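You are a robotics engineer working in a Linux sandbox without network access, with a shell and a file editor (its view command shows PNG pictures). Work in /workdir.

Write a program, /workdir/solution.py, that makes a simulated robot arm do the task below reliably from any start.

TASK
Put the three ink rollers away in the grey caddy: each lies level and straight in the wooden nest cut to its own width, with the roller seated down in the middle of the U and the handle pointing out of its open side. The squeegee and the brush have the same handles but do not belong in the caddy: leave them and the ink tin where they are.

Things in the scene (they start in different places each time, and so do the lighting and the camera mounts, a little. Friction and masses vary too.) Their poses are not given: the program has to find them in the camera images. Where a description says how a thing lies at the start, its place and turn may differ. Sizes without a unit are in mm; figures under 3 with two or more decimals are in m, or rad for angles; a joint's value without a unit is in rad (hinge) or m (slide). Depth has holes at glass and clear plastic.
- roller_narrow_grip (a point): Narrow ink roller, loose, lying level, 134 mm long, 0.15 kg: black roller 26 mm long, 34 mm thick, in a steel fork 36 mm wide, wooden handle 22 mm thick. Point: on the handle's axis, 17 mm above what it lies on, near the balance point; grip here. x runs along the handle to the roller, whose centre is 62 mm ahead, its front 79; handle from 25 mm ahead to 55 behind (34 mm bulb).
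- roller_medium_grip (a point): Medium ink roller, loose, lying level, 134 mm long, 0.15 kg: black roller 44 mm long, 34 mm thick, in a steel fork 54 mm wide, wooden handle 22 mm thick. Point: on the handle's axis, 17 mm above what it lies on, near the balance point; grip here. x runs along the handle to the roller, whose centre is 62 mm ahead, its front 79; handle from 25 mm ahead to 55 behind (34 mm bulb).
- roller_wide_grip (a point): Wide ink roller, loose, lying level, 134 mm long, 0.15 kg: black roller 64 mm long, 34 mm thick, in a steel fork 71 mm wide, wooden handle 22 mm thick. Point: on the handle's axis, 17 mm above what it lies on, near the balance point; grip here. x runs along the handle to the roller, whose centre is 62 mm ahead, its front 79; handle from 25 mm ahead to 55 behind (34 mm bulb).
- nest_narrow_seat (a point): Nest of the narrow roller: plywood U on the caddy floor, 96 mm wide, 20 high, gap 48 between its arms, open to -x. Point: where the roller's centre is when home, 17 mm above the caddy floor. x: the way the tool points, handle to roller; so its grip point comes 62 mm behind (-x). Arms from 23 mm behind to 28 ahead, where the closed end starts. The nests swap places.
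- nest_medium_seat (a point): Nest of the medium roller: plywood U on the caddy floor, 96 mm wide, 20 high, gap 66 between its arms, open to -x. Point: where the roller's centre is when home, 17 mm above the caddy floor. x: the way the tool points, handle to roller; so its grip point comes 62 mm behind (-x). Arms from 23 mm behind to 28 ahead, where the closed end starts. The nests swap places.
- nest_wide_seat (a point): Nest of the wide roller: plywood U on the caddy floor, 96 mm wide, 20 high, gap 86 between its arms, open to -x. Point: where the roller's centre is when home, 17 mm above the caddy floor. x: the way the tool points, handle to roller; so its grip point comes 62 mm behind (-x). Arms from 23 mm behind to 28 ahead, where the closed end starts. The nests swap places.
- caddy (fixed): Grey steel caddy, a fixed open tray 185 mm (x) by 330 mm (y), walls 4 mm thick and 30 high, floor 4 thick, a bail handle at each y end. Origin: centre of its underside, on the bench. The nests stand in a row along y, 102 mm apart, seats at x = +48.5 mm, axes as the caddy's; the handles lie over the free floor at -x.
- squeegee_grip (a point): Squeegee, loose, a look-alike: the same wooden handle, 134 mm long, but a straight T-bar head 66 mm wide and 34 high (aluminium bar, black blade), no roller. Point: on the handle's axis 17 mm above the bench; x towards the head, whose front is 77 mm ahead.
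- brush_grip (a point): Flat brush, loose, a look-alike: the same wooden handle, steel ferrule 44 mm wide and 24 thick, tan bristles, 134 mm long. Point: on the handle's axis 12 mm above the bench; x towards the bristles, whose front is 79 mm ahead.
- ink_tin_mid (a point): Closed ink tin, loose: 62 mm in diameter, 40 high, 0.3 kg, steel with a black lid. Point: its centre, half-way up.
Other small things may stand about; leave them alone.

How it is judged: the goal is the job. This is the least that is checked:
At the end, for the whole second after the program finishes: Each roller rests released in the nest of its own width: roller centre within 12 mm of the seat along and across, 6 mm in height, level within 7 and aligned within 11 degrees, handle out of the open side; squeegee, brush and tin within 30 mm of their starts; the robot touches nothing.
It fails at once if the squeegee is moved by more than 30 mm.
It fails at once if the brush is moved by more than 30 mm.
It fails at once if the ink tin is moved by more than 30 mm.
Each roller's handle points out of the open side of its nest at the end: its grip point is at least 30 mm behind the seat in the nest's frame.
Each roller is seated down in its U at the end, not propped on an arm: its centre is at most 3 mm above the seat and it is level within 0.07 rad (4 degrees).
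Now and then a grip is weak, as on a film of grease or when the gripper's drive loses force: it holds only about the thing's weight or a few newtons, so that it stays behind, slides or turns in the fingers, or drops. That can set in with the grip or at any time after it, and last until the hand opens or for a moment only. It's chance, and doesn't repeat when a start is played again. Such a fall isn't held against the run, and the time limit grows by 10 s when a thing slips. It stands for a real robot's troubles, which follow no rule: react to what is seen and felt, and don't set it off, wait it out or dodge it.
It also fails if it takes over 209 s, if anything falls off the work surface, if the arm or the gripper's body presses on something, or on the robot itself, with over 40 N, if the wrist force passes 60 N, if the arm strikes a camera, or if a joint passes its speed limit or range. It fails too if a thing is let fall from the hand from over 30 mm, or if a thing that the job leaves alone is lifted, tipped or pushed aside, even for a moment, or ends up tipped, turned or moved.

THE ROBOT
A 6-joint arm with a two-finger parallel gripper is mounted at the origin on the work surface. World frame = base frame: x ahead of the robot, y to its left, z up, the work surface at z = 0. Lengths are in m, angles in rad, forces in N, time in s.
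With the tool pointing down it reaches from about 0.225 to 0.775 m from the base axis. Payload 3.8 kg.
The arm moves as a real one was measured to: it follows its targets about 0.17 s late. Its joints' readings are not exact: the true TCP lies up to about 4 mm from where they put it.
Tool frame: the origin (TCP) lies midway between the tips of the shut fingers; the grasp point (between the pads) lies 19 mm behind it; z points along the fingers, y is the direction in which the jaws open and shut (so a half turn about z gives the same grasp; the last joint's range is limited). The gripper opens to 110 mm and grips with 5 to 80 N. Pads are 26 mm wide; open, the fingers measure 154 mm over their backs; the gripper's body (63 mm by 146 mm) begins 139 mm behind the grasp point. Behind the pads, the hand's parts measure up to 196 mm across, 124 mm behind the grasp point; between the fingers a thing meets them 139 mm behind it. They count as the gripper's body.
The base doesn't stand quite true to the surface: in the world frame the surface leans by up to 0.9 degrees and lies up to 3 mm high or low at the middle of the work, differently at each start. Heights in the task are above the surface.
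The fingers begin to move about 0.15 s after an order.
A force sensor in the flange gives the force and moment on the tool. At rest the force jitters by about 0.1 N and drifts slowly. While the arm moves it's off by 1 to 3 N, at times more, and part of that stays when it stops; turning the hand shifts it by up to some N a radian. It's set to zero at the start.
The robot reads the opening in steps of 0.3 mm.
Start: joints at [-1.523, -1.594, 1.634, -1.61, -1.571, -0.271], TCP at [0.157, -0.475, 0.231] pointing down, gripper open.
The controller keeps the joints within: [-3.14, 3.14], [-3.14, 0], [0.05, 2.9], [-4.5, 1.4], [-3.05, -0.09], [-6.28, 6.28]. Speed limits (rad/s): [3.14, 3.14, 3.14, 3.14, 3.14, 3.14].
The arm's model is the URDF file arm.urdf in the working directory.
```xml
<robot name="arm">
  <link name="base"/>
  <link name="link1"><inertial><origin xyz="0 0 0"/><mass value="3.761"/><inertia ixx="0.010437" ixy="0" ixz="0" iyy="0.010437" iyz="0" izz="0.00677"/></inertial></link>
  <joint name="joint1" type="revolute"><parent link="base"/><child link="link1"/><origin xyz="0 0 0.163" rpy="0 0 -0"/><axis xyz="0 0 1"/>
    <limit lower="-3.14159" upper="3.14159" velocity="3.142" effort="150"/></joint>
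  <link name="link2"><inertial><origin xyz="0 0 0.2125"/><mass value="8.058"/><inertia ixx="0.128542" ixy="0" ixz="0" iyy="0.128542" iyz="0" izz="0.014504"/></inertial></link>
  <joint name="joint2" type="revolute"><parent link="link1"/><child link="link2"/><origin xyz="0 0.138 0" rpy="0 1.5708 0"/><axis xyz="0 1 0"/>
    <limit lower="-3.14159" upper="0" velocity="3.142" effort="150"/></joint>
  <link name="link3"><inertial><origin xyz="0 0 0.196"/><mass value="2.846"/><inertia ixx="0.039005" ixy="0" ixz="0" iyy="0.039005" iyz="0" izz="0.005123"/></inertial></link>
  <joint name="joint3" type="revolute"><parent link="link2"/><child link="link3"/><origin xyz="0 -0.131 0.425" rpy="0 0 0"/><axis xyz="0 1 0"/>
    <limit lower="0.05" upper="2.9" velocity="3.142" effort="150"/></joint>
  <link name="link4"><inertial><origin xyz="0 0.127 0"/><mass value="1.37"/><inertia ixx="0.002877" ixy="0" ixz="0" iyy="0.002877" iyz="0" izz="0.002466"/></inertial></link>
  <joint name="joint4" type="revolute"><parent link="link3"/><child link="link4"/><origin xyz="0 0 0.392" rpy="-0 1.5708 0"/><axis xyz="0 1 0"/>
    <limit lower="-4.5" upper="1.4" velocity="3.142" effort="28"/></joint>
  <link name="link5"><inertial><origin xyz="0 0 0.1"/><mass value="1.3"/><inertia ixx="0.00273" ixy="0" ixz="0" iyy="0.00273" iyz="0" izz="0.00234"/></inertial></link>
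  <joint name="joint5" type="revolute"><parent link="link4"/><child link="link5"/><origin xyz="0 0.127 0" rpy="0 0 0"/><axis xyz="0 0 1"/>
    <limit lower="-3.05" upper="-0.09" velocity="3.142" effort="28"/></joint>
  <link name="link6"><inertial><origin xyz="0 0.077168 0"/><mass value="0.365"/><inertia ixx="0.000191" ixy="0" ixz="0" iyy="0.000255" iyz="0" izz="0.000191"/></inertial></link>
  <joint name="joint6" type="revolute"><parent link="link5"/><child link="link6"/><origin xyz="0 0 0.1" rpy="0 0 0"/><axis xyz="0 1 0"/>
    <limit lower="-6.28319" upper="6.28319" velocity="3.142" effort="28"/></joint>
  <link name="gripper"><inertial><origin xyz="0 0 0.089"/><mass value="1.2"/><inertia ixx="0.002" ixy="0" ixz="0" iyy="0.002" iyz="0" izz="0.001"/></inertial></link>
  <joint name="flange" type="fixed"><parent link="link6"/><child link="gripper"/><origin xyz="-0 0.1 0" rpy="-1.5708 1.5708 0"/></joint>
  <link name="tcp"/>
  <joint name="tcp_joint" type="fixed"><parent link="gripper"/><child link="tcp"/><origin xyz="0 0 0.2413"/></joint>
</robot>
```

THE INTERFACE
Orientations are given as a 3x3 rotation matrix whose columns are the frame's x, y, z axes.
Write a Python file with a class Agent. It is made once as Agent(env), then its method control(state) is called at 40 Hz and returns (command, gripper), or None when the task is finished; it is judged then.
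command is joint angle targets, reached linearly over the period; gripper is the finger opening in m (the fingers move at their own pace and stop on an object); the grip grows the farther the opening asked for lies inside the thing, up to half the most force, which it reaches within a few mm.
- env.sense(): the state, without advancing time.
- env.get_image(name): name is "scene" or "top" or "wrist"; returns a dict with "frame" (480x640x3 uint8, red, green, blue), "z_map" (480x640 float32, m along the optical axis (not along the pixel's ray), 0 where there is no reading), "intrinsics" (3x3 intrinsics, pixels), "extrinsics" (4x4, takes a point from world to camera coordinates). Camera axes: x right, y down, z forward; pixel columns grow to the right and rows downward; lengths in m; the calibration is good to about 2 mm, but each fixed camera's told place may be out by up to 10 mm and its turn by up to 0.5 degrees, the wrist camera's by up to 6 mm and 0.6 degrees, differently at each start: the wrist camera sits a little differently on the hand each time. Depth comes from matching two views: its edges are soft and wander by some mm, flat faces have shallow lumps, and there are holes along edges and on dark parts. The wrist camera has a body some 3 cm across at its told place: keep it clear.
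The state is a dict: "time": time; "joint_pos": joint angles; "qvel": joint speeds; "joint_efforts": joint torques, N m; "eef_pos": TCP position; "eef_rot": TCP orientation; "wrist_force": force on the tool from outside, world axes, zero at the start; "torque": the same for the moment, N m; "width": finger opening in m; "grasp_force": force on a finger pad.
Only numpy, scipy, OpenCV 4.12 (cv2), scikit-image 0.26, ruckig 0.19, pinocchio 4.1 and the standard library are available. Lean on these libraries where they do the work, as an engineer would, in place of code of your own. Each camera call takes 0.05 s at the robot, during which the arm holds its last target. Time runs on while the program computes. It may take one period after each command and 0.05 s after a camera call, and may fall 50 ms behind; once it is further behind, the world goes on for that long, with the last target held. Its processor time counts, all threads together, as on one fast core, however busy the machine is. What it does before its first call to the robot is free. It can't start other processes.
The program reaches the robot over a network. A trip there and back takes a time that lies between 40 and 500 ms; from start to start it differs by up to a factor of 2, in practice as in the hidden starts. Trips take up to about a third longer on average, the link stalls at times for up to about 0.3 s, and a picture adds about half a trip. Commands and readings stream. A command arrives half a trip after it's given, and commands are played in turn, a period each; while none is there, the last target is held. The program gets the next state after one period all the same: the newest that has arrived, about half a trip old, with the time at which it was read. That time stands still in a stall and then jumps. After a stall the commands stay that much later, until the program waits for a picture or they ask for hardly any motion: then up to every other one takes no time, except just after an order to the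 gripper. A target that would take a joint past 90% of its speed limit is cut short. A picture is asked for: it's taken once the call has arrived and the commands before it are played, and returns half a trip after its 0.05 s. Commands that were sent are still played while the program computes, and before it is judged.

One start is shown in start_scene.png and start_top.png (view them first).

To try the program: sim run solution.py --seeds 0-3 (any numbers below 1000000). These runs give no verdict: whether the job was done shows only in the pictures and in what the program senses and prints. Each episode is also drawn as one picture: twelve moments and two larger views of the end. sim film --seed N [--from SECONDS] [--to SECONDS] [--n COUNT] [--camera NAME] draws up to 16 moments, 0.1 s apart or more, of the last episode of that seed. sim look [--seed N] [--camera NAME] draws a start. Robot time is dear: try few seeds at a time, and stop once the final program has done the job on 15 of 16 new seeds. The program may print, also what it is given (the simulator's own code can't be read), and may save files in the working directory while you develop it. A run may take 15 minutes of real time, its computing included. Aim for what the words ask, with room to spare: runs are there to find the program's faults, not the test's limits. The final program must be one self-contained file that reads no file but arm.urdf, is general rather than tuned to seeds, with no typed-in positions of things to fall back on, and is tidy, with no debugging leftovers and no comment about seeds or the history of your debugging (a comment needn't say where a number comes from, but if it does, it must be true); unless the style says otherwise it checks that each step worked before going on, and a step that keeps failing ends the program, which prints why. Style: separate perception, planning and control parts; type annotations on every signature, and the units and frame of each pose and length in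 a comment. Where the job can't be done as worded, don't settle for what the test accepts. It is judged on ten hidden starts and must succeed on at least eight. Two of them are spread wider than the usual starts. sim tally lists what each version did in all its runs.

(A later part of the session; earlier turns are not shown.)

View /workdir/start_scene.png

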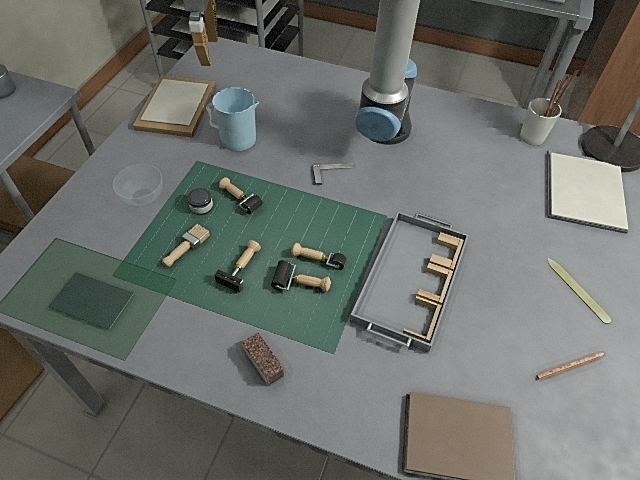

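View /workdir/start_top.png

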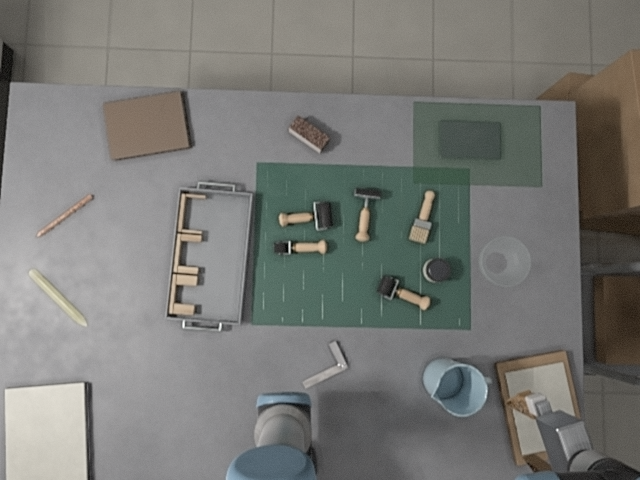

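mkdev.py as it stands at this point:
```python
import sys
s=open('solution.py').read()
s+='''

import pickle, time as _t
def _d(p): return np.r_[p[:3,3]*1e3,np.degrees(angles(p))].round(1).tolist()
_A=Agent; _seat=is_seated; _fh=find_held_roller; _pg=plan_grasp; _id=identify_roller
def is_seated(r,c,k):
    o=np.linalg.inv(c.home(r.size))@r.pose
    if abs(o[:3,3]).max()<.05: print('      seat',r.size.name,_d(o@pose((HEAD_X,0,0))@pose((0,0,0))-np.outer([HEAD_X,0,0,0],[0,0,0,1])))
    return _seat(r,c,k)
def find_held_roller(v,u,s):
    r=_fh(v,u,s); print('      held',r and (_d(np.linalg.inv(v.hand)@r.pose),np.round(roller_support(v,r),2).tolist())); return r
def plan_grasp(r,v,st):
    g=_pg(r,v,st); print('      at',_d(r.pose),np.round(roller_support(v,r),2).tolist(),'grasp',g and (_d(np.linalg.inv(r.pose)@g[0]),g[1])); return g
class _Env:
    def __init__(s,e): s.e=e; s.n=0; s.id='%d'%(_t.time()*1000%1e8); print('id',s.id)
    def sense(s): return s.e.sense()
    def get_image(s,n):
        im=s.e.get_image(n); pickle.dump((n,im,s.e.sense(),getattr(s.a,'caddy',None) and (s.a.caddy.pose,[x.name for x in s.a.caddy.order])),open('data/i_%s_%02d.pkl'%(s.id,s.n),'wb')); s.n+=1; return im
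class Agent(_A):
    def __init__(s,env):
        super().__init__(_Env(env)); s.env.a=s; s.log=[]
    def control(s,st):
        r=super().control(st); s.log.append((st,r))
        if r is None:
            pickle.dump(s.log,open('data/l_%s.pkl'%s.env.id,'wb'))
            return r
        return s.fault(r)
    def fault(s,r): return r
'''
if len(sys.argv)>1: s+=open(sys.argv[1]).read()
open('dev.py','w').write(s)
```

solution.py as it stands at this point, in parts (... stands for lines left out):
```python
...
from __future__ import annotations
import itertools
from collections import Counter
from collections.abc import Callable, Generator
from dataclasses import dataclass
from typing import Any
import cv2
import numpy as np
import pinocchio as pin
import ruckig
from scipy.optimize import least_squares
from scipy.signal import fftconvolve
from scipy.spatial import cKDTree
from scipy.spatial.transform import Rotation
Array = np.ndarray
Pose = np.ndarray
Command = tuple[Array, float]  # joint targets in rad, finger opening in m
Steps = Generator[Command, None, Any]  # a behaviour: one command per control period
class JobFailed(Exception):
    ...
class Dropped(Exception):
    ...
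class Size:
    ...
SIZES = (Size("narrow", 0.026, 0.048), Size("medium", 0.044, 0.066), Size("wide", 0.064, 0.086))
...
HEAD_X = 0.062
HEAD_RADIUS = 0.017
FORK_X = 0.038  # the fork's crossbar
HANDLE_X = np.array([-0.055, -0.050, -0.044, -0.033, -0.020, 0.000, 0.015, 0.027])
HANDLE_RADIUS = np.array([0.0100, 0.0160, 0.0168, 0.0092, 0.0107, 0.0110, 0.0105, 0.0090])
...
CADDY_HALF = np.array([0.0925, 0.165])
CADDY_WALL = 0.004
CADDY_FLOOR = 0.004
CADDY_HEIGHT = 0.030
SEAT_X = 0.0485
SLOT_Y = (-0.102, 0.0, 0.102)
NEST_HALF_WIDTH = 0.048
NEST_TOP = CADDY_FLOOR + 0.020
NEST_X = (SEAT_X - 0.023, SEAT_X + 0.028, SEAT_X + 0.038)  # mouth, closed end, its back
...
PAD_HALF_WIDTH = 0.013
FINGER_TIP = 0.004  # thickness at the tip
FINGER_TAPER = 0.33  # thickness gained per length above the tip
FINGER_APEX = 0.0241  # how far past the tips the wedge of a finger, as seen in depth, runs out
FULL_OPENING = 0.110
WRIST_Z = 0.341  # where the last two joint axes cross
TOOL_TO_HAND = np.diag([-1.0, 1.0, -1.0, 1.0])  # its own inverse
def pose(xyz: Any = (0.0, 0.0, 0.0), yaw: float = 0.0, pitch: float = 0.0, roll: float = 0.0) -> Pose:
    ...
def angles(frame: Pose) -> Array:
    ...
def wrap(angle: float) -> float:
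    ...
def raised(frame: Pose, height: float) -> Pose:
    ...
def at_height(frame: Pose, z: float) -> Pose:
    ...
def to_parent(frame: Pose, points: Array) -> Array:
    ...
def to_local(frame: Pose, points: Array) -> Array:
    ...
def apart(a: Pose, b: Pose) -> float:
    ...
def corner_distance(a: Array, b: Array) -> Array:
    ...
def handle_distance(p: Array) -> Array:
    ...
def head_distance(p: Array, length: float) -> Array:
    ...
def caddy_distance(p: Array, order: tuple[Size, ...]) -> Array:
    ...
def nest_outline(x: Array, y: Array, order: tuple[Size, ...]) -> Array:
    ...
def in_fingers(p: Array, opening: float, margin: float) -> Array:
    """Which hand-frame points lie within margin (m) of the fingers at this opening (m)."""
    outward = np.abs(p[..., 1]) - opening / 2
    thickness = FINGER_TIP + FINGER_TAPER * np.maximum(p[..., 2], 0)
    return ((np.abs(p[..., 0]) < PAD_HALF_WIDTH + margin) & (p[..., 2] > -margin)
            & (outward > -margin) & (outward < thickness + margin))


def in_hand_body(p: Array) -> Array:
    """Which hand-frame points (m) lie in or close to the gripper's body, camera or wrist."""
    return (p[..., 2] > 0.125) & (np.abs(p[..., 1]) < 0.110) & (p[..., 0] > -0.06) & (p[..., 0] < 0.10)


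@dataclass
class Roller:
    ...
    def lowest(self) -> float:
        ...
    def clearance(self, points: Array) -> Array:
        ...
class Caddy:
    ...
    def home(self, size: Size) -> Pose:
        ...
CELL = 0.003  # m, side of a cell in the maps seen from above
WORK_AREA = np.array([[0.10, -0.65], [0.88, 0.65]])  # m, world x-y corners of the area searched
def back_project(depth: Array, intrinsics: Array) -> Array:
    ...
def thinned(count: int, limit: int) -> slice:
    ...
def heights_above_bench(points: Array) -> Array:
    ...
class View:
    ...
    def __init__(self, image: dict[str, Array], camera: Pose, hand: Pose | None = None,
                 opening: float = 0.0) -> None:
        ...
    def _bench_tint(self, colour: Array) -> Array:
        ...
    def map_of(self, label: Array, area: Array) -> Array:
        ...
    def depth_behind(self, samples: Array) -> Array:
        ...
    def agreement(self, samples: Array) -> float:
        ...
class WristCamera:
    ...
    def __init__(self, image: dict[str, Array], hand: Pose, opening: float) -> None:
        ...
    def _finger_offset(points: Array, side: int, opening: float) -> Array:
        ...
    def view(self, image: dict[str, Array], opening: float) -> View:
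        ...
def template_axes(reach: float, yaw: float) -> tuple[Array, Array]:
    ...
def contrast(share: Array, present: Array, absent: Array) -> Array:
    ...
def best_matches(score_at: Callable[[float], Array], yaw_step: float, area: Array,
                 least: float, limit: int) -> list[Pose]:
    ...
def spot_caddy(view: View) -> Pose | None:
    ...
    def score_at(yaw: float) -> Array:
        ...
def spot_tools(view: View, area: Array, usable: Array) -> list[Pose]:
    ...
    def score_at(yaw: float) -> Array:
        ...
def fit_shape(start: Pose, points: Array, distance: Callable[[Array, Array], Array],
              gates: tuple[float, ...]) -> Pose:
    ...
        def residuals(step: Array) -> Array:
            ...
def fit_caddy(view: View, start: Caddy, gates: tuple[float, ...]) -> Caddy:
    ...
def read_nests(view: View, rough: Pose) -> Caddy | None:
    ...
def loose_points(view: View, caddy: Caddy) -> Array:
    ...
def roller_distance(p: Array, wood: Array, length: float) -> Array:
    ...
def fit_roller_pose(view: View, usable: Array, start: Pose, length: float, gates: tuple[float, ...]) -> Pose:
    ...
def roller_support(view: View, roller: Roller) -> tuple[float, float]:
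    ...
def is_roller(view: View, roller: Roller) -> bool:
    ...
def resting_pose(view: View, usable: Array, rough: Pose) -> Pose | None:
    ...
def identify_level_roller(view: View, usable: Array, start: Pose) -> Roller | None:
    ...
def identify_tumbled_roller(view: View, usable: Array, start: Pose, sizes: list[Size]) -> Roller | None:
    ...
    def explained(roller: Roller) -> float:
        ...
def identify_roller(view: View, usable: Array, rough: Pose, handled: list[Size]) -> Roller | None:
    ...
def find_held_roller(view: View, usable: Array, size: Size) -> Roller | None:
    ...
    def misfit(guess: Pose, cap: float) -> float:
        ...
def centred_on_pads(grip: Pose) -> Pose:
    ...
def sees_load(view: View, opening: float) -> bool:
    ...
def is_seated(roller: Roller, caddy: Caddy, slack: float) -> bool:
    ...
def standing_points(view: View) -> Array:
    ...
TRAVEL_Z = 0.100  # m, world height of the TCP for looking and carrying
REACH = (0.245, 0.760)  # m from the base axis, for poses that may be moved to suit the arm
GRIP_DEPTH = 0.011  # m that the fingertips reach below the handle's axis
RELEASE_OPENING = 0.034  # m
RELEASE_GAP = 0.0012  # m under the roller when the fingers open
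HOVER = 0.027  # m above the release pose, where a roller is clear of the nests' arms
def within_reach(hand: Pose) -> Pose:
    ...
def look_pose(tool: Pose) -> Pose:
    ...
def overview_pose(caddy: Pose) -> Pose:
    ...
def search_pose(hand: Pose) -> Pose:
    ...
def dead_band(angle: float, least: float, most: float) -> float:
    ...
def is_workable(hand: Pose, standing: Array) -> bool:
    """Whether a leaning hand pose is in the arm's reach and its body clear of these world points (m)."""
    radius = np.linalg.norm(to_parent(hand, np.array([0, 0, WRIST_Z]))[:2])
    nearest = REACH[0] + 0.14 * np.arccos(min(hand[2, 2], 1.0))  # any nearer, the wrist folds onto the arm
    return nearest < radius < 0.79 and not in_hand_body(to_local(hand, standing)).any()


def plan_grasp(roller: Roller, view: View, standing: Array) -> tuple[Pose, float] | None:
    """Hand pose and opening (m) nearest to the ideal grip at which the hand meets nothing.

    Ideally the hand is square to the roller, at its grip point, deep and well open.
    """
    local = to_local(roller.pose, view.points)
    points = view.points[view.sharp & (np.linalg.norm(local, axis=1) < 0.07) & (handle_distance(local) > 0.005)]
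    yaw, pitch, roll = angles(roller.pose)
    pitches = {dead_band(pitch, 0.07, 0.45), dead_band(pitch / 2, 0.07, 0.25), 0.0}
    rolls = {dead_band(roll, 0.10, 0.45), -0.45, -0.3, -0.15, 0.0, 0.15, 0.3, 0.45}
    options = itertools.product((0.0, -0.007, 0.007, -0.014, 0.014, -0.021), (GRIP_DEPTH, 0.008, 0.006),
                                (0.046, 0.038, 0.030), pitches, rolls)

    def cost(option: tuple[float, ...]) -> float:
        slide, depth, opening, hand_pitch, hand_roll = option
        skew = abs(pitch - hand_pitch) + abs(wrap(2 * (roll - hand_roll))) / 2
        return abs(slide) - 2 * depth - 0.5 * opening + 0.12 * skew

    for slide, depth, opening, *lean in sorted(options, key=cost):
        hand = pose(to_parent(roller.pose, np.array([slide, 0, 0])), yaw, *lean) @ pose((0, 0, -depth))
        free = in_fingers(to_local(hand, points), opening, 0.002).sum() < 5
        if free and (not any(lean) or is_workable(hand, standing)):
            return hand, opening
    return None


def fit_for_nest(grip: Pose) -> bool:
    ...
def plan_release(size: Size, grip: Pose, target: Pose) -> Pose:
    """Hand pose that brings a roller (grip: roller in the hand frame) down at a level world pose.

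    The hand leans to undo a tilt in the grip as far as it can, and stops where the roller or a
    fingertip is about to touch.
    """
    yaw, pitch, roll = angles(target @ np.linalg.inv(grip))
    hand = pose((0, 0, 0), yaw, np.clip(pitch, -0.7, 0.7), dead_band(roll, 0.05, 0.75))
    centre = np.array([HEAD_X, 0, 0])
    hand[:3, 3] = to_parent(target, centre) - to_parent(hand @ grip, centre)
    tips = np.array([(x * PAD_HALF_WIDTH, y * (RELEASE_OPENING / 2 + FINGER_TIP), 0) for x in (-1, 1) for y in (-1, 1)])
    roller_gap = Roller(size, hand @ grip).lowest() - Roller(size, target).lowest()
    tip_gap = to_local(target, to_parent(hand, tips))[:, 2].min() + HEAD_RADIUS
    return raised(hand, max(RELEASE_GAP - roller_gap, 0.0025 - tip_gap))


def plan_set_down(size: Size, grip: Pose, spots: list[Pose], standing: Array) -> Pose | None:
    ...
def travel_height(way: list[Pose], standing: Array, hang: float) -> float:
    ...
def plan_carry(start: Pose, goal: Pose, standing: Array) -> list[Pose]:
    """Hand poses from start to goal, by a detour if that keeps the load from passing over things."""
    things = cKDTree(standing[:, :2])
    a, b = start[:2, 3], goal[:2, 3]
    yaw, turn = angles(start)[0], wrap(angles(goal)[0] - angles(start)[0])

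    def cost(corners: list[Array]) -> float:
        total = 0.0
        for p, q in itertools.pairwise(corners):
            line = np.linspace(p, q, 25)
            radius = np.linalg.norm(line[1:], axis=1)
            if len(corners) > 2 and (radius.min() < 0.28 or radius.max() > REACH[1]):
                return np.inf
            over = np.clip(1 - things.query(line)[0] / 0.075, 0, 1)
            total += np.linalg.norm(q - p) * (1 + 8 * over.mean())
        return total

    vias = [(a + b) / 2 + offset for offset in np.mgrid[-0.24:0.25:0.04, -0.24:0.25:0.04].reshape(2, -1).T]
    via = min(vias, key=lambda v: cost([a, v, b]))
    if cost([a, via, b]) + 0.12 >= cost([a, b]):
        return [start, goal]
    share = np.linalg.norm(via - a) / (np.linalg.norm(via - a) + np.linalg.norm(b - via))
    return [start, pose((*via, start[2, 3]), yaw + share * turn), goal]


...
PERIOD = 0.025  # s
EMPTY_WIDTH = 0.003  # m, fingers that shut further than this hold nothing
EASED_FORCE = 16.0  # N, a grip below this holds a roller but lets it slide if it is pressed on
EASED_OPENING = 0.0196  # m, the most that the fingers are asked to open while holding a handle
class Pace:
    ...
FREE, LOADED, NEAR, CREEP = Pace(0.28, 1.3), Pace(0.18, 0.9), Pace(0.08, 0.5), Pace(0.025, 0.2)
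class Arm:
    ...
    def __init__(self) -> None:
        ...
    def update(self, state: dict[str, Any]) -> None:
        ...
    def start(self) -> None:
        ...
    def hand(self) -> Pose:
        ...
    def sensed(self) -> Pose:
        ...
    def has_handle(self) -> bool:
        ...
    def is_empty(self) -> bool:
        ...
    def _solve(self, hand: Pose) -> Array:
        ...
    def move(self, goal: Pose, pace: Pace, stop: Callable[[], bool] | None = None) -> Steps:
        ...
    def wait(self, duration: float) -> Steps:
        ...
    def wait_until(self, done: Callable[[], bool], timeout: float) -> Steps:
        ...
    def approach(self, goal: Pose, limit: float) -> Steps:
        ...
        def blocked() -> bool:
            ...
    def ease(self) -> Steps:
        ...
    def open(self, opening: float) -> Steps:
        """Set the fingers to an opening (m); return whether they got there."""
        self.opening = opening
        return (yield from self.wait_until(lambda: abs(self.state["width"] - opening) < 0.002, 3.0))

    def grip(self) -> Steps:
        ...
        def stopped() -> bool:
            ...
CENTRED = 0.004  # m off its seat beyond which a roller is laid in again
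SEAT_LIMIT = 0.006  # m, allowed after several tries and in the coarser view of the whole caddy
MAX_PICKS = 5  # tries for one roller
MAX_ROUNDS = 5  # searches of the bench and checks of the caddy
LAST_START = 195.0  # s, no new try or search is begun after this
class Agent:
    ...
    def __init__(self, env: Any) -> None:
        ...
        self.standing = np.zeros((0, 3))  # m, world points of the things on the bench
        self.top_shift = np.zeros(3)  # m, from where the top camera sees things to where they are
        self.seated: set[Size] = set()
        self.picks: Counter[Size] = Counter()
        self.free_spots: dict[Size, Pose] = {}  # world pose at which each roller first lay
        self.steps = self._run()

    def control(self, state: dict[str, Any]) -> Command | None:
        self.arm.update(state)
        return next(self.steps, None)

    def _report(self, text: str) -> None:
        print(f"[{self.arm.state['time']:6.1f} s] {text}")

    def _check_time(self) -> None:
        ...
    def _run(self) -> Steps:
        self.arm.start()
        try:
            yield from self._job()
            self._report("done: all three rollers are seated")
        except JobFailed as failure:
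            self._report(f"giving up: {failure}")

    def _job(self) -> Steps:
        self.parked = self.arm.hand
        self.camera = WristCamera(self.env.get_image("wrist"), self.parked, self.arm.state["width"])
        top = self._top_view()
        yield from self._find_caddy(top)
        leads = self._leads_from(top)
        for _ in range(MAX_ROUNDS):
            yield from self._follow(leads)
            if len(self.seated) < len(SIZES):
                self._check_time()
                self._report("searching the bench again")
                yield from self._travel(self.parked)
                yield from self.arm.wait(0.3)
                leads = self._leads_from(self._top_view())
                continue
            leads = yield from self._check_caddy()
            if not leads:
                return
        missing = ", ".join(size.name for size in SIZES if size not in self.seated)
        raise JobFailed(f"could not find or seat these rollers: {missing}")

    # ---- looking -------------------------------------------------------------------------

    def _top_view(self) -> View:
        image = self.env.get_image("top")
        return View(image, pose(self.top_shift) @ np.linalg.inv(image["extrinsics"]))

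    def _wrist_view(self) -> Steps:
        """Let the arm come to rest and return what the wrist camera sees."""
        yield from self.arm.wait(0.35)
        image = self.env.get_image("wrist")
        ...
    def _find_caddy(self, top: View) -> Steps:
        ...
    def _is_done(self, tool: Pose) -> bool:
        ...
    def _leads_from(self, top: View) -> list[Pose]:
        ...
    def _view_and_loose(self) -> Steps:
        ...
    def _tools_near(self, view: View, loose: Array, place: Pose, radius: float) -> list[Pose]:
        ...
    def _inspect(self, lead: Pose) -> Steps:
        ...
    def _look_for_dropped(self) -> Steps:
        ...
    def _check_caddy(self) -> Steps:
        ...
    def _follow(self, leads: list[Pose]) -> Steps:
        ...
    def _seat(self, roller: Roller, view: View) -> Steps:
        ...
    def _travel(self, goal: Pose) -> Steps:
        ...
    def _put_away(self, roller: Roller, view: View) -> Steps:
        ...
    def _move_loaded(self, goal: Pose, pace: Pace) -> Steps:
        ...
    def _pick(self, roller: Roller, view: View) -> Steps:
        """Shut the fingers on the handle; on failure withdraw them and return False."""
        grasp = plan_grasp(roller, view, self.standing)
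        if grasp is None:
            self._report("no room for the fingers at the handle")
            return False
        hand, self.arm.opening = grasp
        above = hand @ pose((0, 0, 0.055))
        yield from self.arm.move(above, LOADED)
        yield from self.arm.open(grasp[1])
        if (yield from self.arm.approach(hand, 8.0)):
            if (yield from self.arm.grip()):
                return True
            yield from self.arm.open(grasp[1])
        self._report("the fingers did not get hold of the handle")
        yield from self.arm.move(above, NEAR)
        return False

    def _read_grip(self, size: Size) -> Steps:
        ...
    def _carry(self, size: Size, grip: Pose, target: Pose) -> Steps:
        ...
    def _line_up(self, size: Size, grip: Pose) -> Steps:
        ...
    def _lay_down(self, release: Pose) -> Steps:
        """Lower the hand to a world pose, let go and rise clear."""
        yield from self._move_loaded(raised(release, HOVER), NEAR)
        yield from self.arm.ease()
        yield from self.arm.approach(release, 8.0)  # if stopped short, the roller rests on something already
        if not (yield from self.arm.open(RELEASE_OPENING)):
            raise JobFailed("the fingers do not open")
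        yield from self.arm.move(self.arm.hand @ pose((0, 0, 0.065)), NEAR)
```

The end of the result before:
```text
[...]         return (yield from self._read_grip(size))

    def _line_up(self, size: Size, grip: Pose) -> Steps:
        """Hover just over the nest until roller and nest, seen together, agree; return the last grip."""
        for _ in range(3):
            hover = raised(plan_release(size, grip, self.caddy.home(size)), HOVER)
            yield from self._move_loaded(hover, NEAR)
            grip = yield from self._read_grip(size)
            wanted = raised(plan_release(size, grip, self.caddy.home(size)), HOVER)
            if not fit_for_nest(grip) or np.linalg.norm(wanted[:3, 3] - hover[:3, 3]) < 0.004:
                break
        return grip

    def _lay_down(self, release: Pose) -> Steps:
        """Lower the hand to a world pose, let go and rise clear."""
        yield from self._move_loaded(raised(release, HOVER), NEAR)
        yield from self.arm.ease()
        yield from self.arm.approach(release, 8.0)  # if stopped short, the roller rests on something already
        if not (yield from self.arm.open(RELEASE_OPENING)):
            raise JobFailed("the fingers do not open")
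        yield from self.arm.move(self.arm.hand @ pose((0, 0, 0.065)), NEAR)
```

```bash
cd /workdir; python3 - <<'E'
s=open('/workdir/solution.py').read()
def rep(a,b):
    global s
    assert s.count(a)==1,(s.count(a),a)
    s=s.replace(a,b)
rep("def in_hand_body(",'''def finger_surface(opening: float) -> Array:
    """Hand-frame points (m) spread over the lowest 30 mm of both fingers at this opening (m)."""
    return np.array([(x, side * (opening / 2 + back * (FINGER_TIP + FINGER_TAPER * z)), z)
                     for x in np.linspace(-PAD_HALF_WIDTH, PAD_HALF_WIDTH, 7) for side in (-1, 1)
                     for back in (0, 0.5, 1) for z in np.linspace(0, 0.030, 5)])


def in_hand_body(''')
rep("def plan_grasp(roller: Roller, view: View, standing: Array)","def plan_grasp(roller: Roller, view: View, caddy: Caddy, standing: Array)")
rep('''        free = in_fingers(to_local(hand, points), opening, 0.002).sum() < 5
        if free and (not any(lean) or is_workable(hand, standing)):
            return hand, opening
''','''        if in_fingers(to_local(hand, points), opening, 0.002).sum() >= 5:
            continue
        fingers = to_local(caddy.pose, to_parent(hand, finger_surface(opening)))
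        if caddy_distance(fingers, caddy.order).min() > 0.0015 and (not any(lean) or is_workable(hand, standing)):
            return hand, opening
''')
rep("plan_grasp(roller, view, self.standing)","plan_grasp(roller, view, self.caddy, self.standing)")
rep('''    tips = np.array([(x * PAD_HALF_WIDTH, y * (RELEASE_OPENING / 2 + FINGER_TIP), 0) for x in (-1, 1) for y in (-1, 1)])
''','')
rep("to_parent(hand, tips))","to_parent(hand, finger_surface(RELEASE_OPENING)))")
rep('''    """Hand poses from start to goal, by a detour if that keeps the load from passing over things."""
''','''    """Hand poses from start to goal, by a detour if that keeps the load from passing over things.

    The hand travels upright and takes on any marked lean only once it has arrived.
    """
    arrival = [pose(goal[:3, 3], angles(goal)[0]), goal] if goal[2, 2] < np.cos(0.1) else [goal]
''')
rep("        return [start, goal]\n","        return [start, *arrival]\n")
rep("yaw + share * turn), goal]","yaw + share * turn), *arrival]")
rep('''        """Set the fingers to an opening (m); return whether they got there."""
        self.opening = opening
        return (yield from self.wait_until(lambda: abs(self.state["width"] - opening) < 0.002, 3.0))
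''','''        """Set the fingers to an opening (m) and wait until they are there."""
        self.opening = opening
        if not (yield from self.wait_until(lambda: abs(self.state["width"] - opening) < 0.002, 6.0)):
            raise JobFailed(f"the fingers do not get to an opening of {opening * 1000:.0f} mm")
''')
rep('''        if not (yield from self.arm.open(RELEASE_OPENING)):
            raise JobFailed("the fingers do not open")
''','''        yield from self.arm.open(RELEASE_OPENING)
''')
rep('''Command | None:
''','''Command | None:
        """The next command, or None when the job is over."""
''')
rep('''    def _job(self) -> Steps:
''','''    def _job(self) -> Steps:
        """Calibrate, find the caddy, then put rollers away until a last look shows all three seated."""
''')
rep('''    def _top_view(self) -> View:
''','''    def _top_view(self) -> View:
        """What the top camera sees, corrected by its known shift."""
''')
open('/workdir/solution.py','w').write(s)
E
sed -i 's/def plan_grasp(r,v,st):/def plan_grasp(r,v,c,st):/; s/_pg(r,v,st)/_pg(r,v,c,st)/' mkdev.py
sim run solution.py --seeds 100-103; sim run solution.py --seeds 104-107
```

```text
seed 100: ran (99.72 s, 4.93 s of it while the program computed)
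  peaks (forces smoothed over 0.04 s; joint_speed as a share of its limit): {'wrist_N': 16.58, 'joint_speed': 0.55}
  printed:
    [   6.0 s] nests: wide, narrow, medium
    [   9.4 s] picking the narrow roller
    [  14.5 s] the narrow roller has slipped out
    [  18.8 s] picking the narrow roller
    [  40.7 s] the narrow roller is seated
    [  44.5 s] picking the medium roller
    [  68.4 s] the medium roller is seated
    [  72.1 s] picking the wide roller
    [  96.1 s] the wide roller is seated
    [  98.1 s] done: all three rollers are seated
seed 101: ran (86.82 s, 4.35 s of it while the program computed)
  peaks (forces smoothed over 0.04 s; joint_speed as a share of its limit): {'wrist_N': 1.97, 'joint_speed': 0.35}
  printed:
    [   6.4 s] nests: medium, wide, narrow
    [  10.4 s] picking the wide roller
    [  32.7 s] the wide roller is seated
    [  35.9 s] picking the narrow roller
    [  57.5 s] the narrow roller is seated
    [  61.2 s] picking the medium roller
    [  83.0 s] the medium roller is seated
    [  85.2 s] done: all three rollers are seated
seed 102: ran (92.28 s, 5.8 s of it while the program computed)
  peaks (forces smoothed over 0.04 s; joint_speed as a share of its limit): {'wrist_N': 2.23, 'joint_speed': 0.36}
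  printed:
    [   7.3 s] nests: wide, medium, narrow
    [  11.2 s] picking the wide roller
    [  33.7 s] the wide roller is seated
    [  37.7 s] picking the medium roller
    [  61.1 s] the medium roller is seated
    [  64.8 s] picking the narrow roller
    [  88.2 s] the narrow roller is seated
    [  90.6 s] done: all three rollers are seated
seed 103: ran (91.42 s, 5.85 s of it while the program computed)
  peaks (forces smoothed over 0.04 s; joint_speed as a share of its limit): {'wrist_N': 2.55, 'joint_speed': 0.55}
  printed:
    [   7.1 s] nests: narrow, medium, wide
    [  11.5 s] picking the wide roller
    [  33.3 s] the wide roller is seated
    [  37.2 s] picking the narrow roller
    [  58.8 s] the narrow roller is seated
    [  62.8 s] picking the medium roller
    [  87.8 s] the medium roller is seated
    [  89.8 s] done: all three rollers are seated
seed 100 drawn, picture: /workdir/pics/film_32_100.png
seed 101 drawn, picture: /workdir/pics/film_32_101.png
seed 102 drawn, picture: /workdir/pics/film_32_102.png
seed 103 drawn, picture: /workdir/pics/film_32_103.png
4 run
seed 104: ran (92.86 s, 4.75 s of it while the program computed)
  peaks (forces smoothed over 0.04 s; joint_speed as a share of its limit): {'wrist_N': 2.13, 'joint_speed': 0.38}
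  printed:
    [   6.9 s] nests: wide, narrow, medium
    [  10.0 s] picking the medium roller
    [  31.1 s] the medium roller is seated
    [  34.9 s] picking the narrow roller
    [  57.8 s] the narrow roller is seated
    [  61.6 s] picking the wide roller
    [  88.5 s] the wide roller is seated
    [  91.0 s] done: all three rollers are seated
seed 105: ran (96.59 s, 5.9 s of it while the program computed)
  peaks (forces smoothed over 0.04 s; joint_speed as a share of its limit): {'wrist_N': 2.17, 'joint_speed': 0.44}
  printed:
    [   7.3 s] nests: wide, narrow, medium
    [  12.1 s] picking the narrow roller
    [  34.7 s] the narrow roller is seated
    [  38.6 s] picking the wide roller
    [  61.9 s] the wide roller is seated
    [  66.0 s] picking the medium roller
    [  92.5 s] the medium roller is seated
    [  94.9 s] done: all three rollers are seated
seed 106: ran (88.06 s, 4.59 s of it while the program computed)
  peaks (forces smoothed over 0.04 s; joint_speed as a share of its limit): {'wrist_N': 7.83, 'joint_speed': 0.49}
  printed:
    [   6.1 s] nests: wide, narrow, medium
    [  10.3 s] picking the narrow roller
    [  31.1 s] the narrow roller is seated
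    [  34.6 s] picking the medium roller
    [  55.6 s] the medium roller is seated
    [  59.2 s] picking the wide roller
    [  84.3 s] the wide roller is seated
    [  86.5 s] done: all three rollers are seated
seed 107: ran (88.79 s, 4.79 s of it while the program computed)
  peaks (forces smoothed over 0.04 s; joint_speed as a share of its limit): {'wrist_N': 2.21, 'joint_speed': 0.45}
  printed:
    [   5.9 s] nests: wide, medium, narrow
    [  10.5 s] picking the medium roller
    [  32.5 s] the medium roller is seated
    [  35.6 s] picking the wide roller
    [  56.4 s] the wide roller is seated
    [  59.9 s] picking the narrow roller
    [  85.0 s] the narrow roller is seated
    [  87.2 s] done: all three rollers are seated
seed 104 drawn, picture: /workdir/pics/film_36_104.png
seed 105 drawn, picture: /workdir/pics/film_36_105.png
seed 106 drawn, picture: /workdir/pics/film_36_106.png
seed 107 drawn, picture: /workdir/pics/film_36_107.png
4 run
```

```bash
cd /workdir; sim run solution.py --seeds 108-111; sim run solution.py --seeds 112-115
cat > ends.py <<'E'
import cv2,glob,numpy as np
for k in range(2):
    T=[]
    for s in range(100+8*k,108+8*k):
        I=cv2.imread(glob.glob(f'pics/film_*_{s}.png')[0])
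        a=cv2.resize(I[50:180,50:270],None,fx=1.3,fy=1.3,interpolation=cv2.INTER_CUBIC);b=cv2.resize(I[500:630,950:1170],None,fx=1.3,fy=1.3,interpolation=cv2.INTER_CUBIC)
        t=np.hstack([np.vstack([a,b]),I[675:675+338,:600]]);cv2.putText(t,str(s),(5,20),0,.7,(0,255,255),2);T.append(t)
    cv2.imwrite(f'm{k}.png',np.vstack([np.hstack(T[i:i+2]) for i in range(0,8,2)]))
E
python3 ends.py
```

View /workdir/m0.png

View /workdir/m1.png

```text
seed 108: ran (91.5 s, 4.94 s of it while the program computed)
  peaks (forces smoothed over 0.04 s; joint_speed as a share of its limit): {'wrist_N': 1.99, 'joint_speed': 0.35}
  printed:
    [   6.3 s] nests: narrow, wide, medium
    [  10.5 s] picking the wide roller
    [  33.3 s] the wide roller is seated
    [  36.5 s] picking the medium roller
    [  59.5 s] the medium roller is seated
    [  63.6 s] picking the narrow roller
    [  87.3 s] the narrow roller is seated
    [  89.8 s] done: all three rollers are seated
seed 109: ran (100.07 s, 4.7 s of it while the program computed)
  peaks (forces smoothed over 0.04 s; joint_speed as a share of its limit): {'wrist_N': 7.29, 'joint_speed': 0.24}
  printed:
    [   6.5 s] nests: narrow, wide, medium
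    [   9.5 s] picking the narrow roller
    [  31.1 s] the narrow roller is seated
    [  34.4 s] picking the medium roller
    [  40.0 s] the medium roller has slipped out
    [  44.2 s] picking the medium roller
    [  68.0 s] the medium roller is seated
    [  71.6 s] picking the wide roller
    [  96.3 s] the wide roller is seated
    [  98.2 s] done: all three rollers are seated
seed 110: ran (86.85 s, 4.38 s of it while the program computed)
  peaks (forces smoothed over 0.04 s; joint_speed as a share of its limit): {'wrist_N': 2.67, 'joint_speed': 0.53}
  printed:
    [   6.2 s] nests: wide, narrow, medium
    [   9.4 s] picking the medium roller
    [  30.8 s] the medium roller is seated
    [  34.4 s] picking the narrow roller
    [  55.7 s] the narrow roller is seated
    [  59.8 s] picking the wide roller
    [  83.0 s] the wide roller is seated
    [  85.2 s] done: all three rollers are seated
seed 111: ran (81.14 s, 4.45 s of it while the program computed)
  peaks (forces smoothed over 0.04 s; joint_speed as a share of its limit): {'wrist_N': 2.19, 'joint_speed': 0.57}
  printed:
    [   6.3 s] nests: medium, wide, narrow
    [   9.8 s] picking the narrow roller
    [  30.1 s] the narrow roller is seated
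    [  33.0 s] picking the wide roller
    [  53.4 s] the wide roller is seated
    [  56.7 s] picking the medium roller
    [  77.4 s] the medium roller is seated
    [  79.5 s] done: all three rollers are seated
seed 108 drawn, picture: /workdir/pics/film_40_108.png
seed 109 drawn, picture: /workdir/pics/film_40_109.png
seed 110 drawn, picture: /workdir/pics/film_40_110.png
seed 111 drawn, picture: /workdir/pics/film_40_111.png
4 run
seed 112: ran (93.1 s, 5.01 s of it while the program computed)
  peaks (forces smoothed over 0.04 s; joint_speed as a share of its limit): {'wrist_N': 2.25, 'joint_speed': 0.38}
  printed:
    [   6.8 s] nests: medium, narrow, wide
    [  11.5 s] picking the narrow roller
    [  34.6 s] the narrow roller is seated
    [  37.8 s] picking the wide roller
    [  61.1 s] the wide roller is seated
    [  65.3 s] picking the medium roller
    [  88.8 s] the medium roller is seated
    [  91.4 s] done: all three rollers are seated
seed 113: ran (84.58 s, 4.27 s of it while the program computed)
  peaks (forces smoothed over 0.04 s; joint_speed as a share of its limit): {'wrist_N': 2.58, 'joint_speed': 0.54}
  printed:
    [   6.1 s] nests: wide, medium, narrow
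    [   9.2 s] picking the wide roller
    [  29.2 s] the wide roller is seated
    [  32.5 s] picking the medium roller
    [  53.5 s] the medium roller is seated
    [  56.8 s] picking the narrow roller
    [  80.8 s] the narrow roller is seated
    [  83.0 s] done: all three rollers are seated
seed 114: ran (96.5 s, 4.71 s of it while the program computed)
  peaks (forces smoothed over 0.04 s; joint_speed as a share of its limit): {'wrist_N': 2.3, 'joint_speed': 0.46}
  printed:
    [   6.8 s] nests: narrow, medium, wide
    [  11.1 s] picking the wide roller
    [  35.3 s] the wide roller is seated
    [  39.1 s] picking the narrow roller
    [  63.0 s] the narrow roller is seated
    [  67.6 s] picking the medium roller
    [  92.5 s] the medium roller is seated
    [  94.8 s] done: all three rollers are seated
seed 115: ran (90.64 s, 5.51 s of it while the program computed)
  peaks (forces smoothed over 0.04 s; joint_speed as a share of its limit): {'wrist_N': 5.4, 'joint_speed': 0.33}
  printed:
    [   6.4 s] nests: narrow, wide, medium
    [  10.7 s] picking the wide roller
    [  31.7 s] the wide roller is seated
    [  34.7 s] picking the medium roller
    [  57.8 s] the medium roller is seated
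    [  61.8 s] picking the narrow roller
    [  86.7 s] the narrow roller is seated
    [  89.0 s] done: all three rollers are seated
seed 112 drawn, picture: /workdir/pics/film_44_112.png
seed 113 drawn, picture: /workdir/pics/film_44_113.png
seed 114 drawn, picture: /workdir/pics/film_44_114.png
seed 115 drawn, picture: /workdir/pics/film_44_115.png
4 run
```

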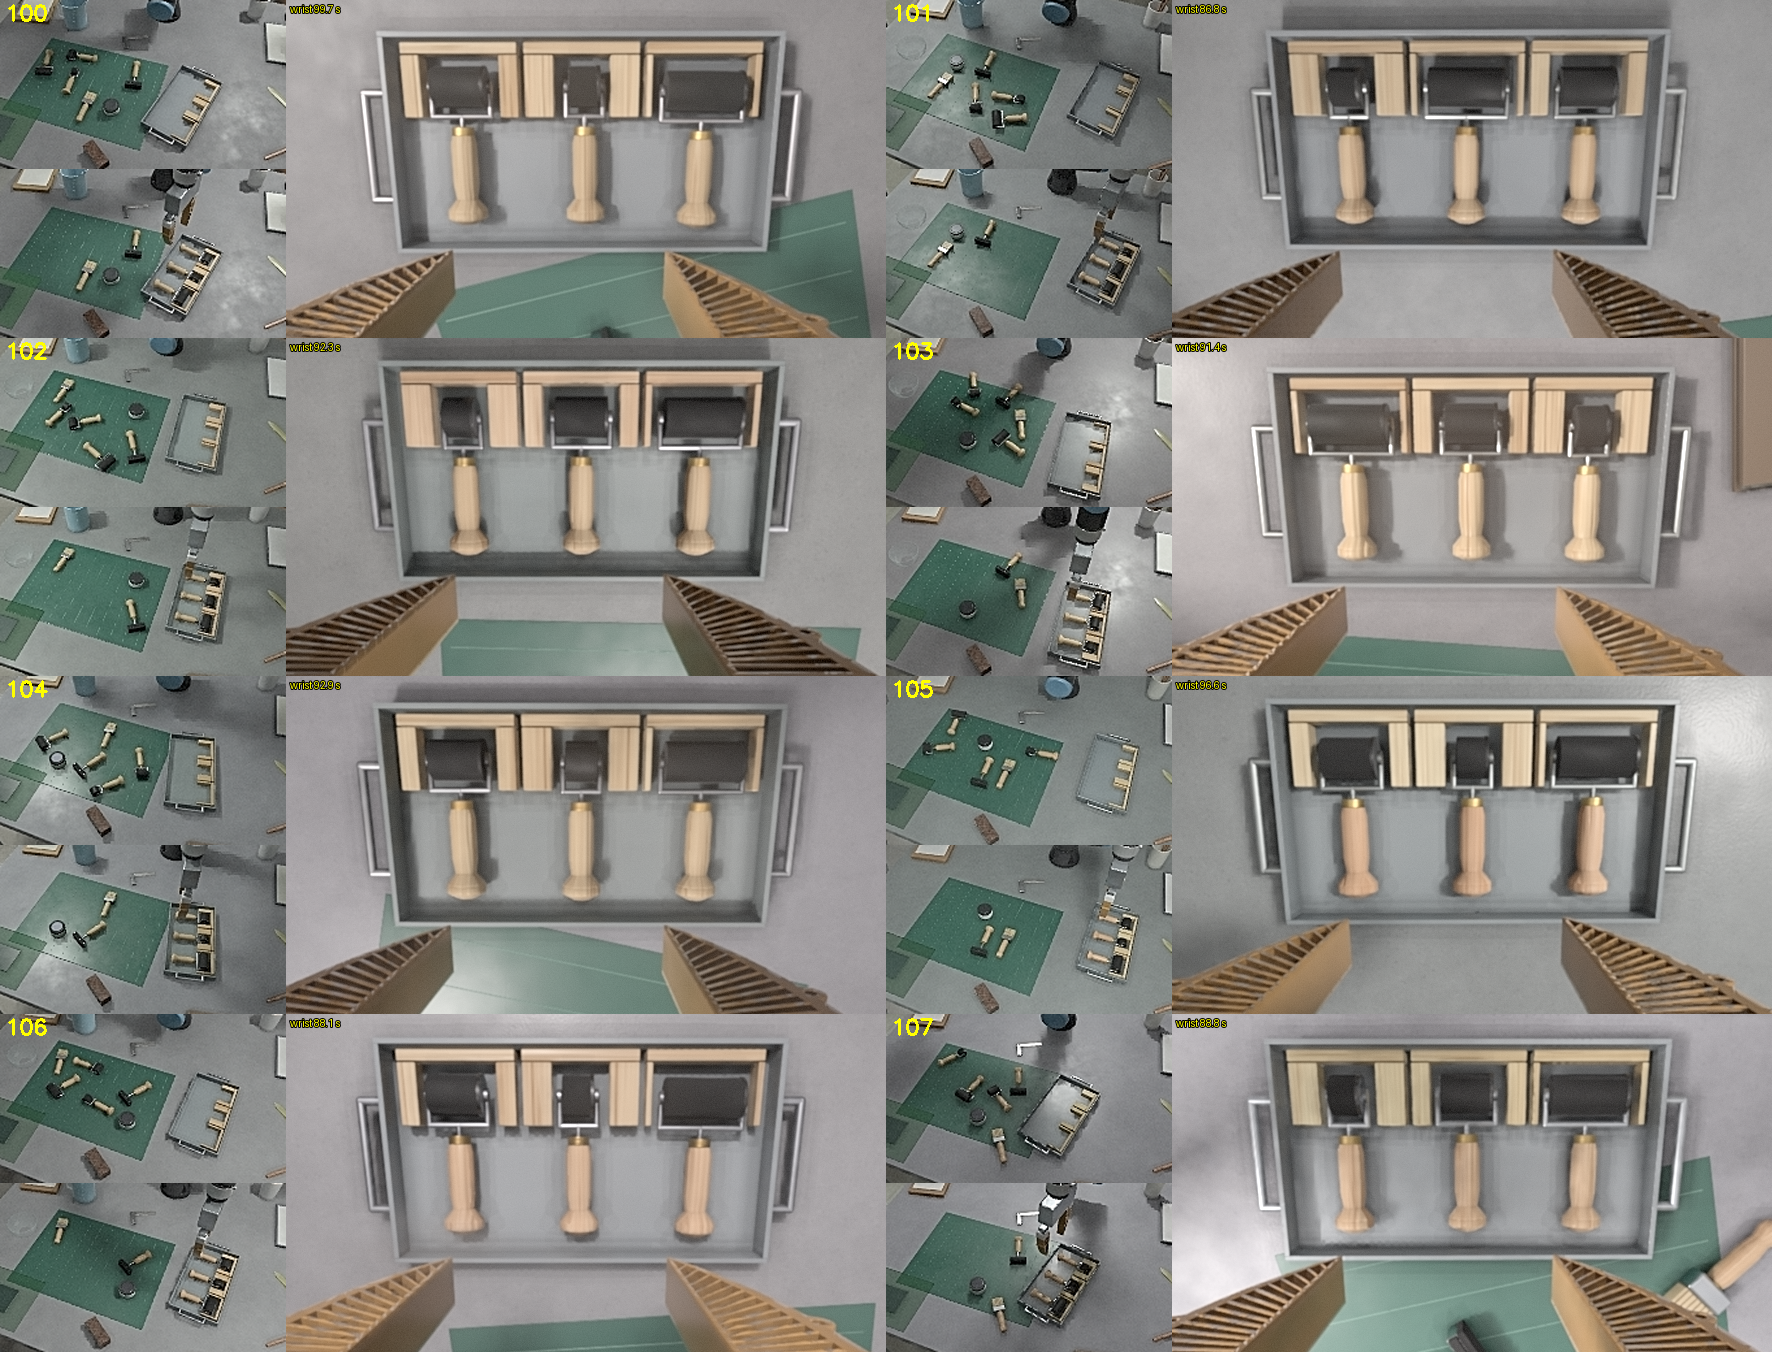

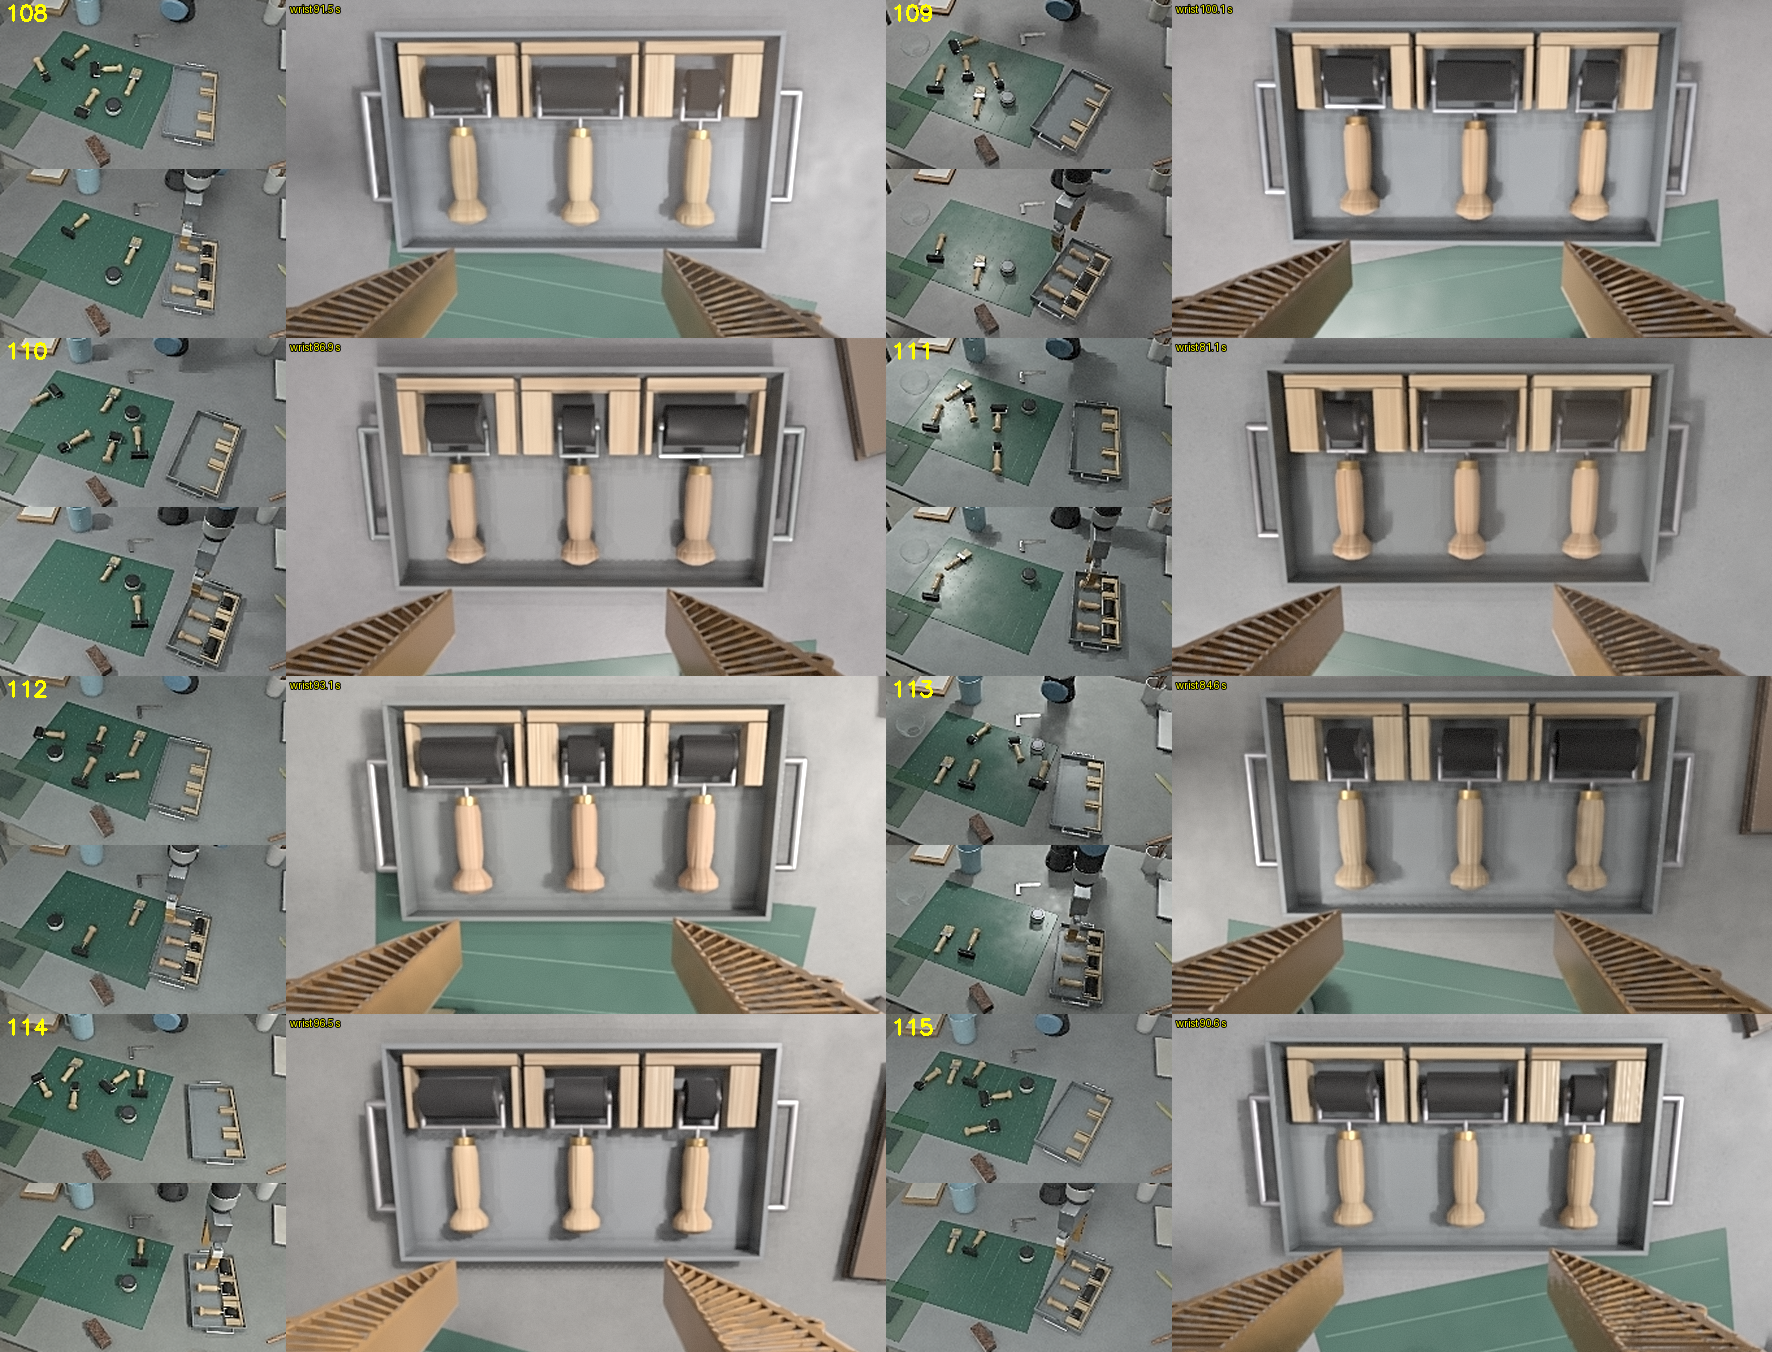

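```bash
cd /workdir; sim tally | tail -30; python3 - <<'E'
import ast
src=open('solution.py').read();t=ast.parse(src)
print('unannotated',[f.name for f in ast.walk(t) if isinstance(f,ast.FunctionDef) and (f.returns is None or any(a.annotation is None for a in f.args.args if a.arg!='self'))])
import re
names=[n.name for n in ast.walk(t) if isinstance(n,(ast.FunctionDef,ast.ClassDef))]+re.findall(r'^([A-Z_]+) =',src,re.M)
print('used once',[n for n in names if len(re.findall(r'\b'+n+r'\b',src))<2], 'seed' in src.lower())
E
rm -rf data dev.py probe*.py off*.py g*.py v.py m*.png prof fault*.py mkdev.py sheet.py ends.py __pycache__; ls
```

```text
version 1, probe.py: 2 runs, on seeds 0-1; peak wrist force 2 N, highest fall 0 mm, largest shift of a thing to be left alone 0 mm
version 2, probe2.py: 4 runs, on seeds 2-5; peak wrist force 14 N, highest fall 0 mm, largest shift of a thing to be left alone 0 mm
version 3, dev.py: 2 runs, on seeds 0-1; peak wrist force 3 N, highest fall 0 mm, largest shift of a thing to be left alone 0 mm
version 4, dev.py: 6 runs, on seeds 2-7; peak wrist force 8 N, highest fall 0 mm, largest shift of a thing to be left alone 0 mm
version 5, dev.py: 2 runs, on seeds 8-9; peak wrist force 2 N, highest fall 64 mm, largest shift of a thing to be left alone 0 mm
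version 6, probe3.py: 1 runs, on seeds 2; peak wrist force 19 N, highest fall 0 mm, largest shift of a thing to be left alone 0 mm
version 7, dev.py: 2 runs, on seeds 7-8; peak wrist force 25 N, highest fall 3 mm, largest shift of a thing to be left alone 8 mm
version 8, dev.py: 2 runs, on seeds 0-1; peak wrist force 8 N, highest fall 1 mm, largest shift of a thing to be left alone 10 mm
version 9, dev.py: 2 runs, on seeds 3-4; peak wrist force 9 N, highest fall 25 mm, largest shift of a thing to be left alone 8 mm
version 10, probe4.py: 2 runs, on seeds 5-6; peak wrist force 12 N, highest fall 0 mm, largest shift of a thing to be left alone 0 mm
version 11, dev.py: 3 runs, on seeds 8-10; peak wrist force 17 N, highest fall 47 mm, largest shift of a thing to be left alone 0 mm
version 12, solution.py as it stands: 16 runs, on seeds 100-115; peak wrist force 17 N, highest fall 1 mm, largest shift of a thing to be left alone 0 mm
unannotated []
used once ['Agent'] False
arm.urdf
pics
solution.py
start_scene.png
start_top.png
```

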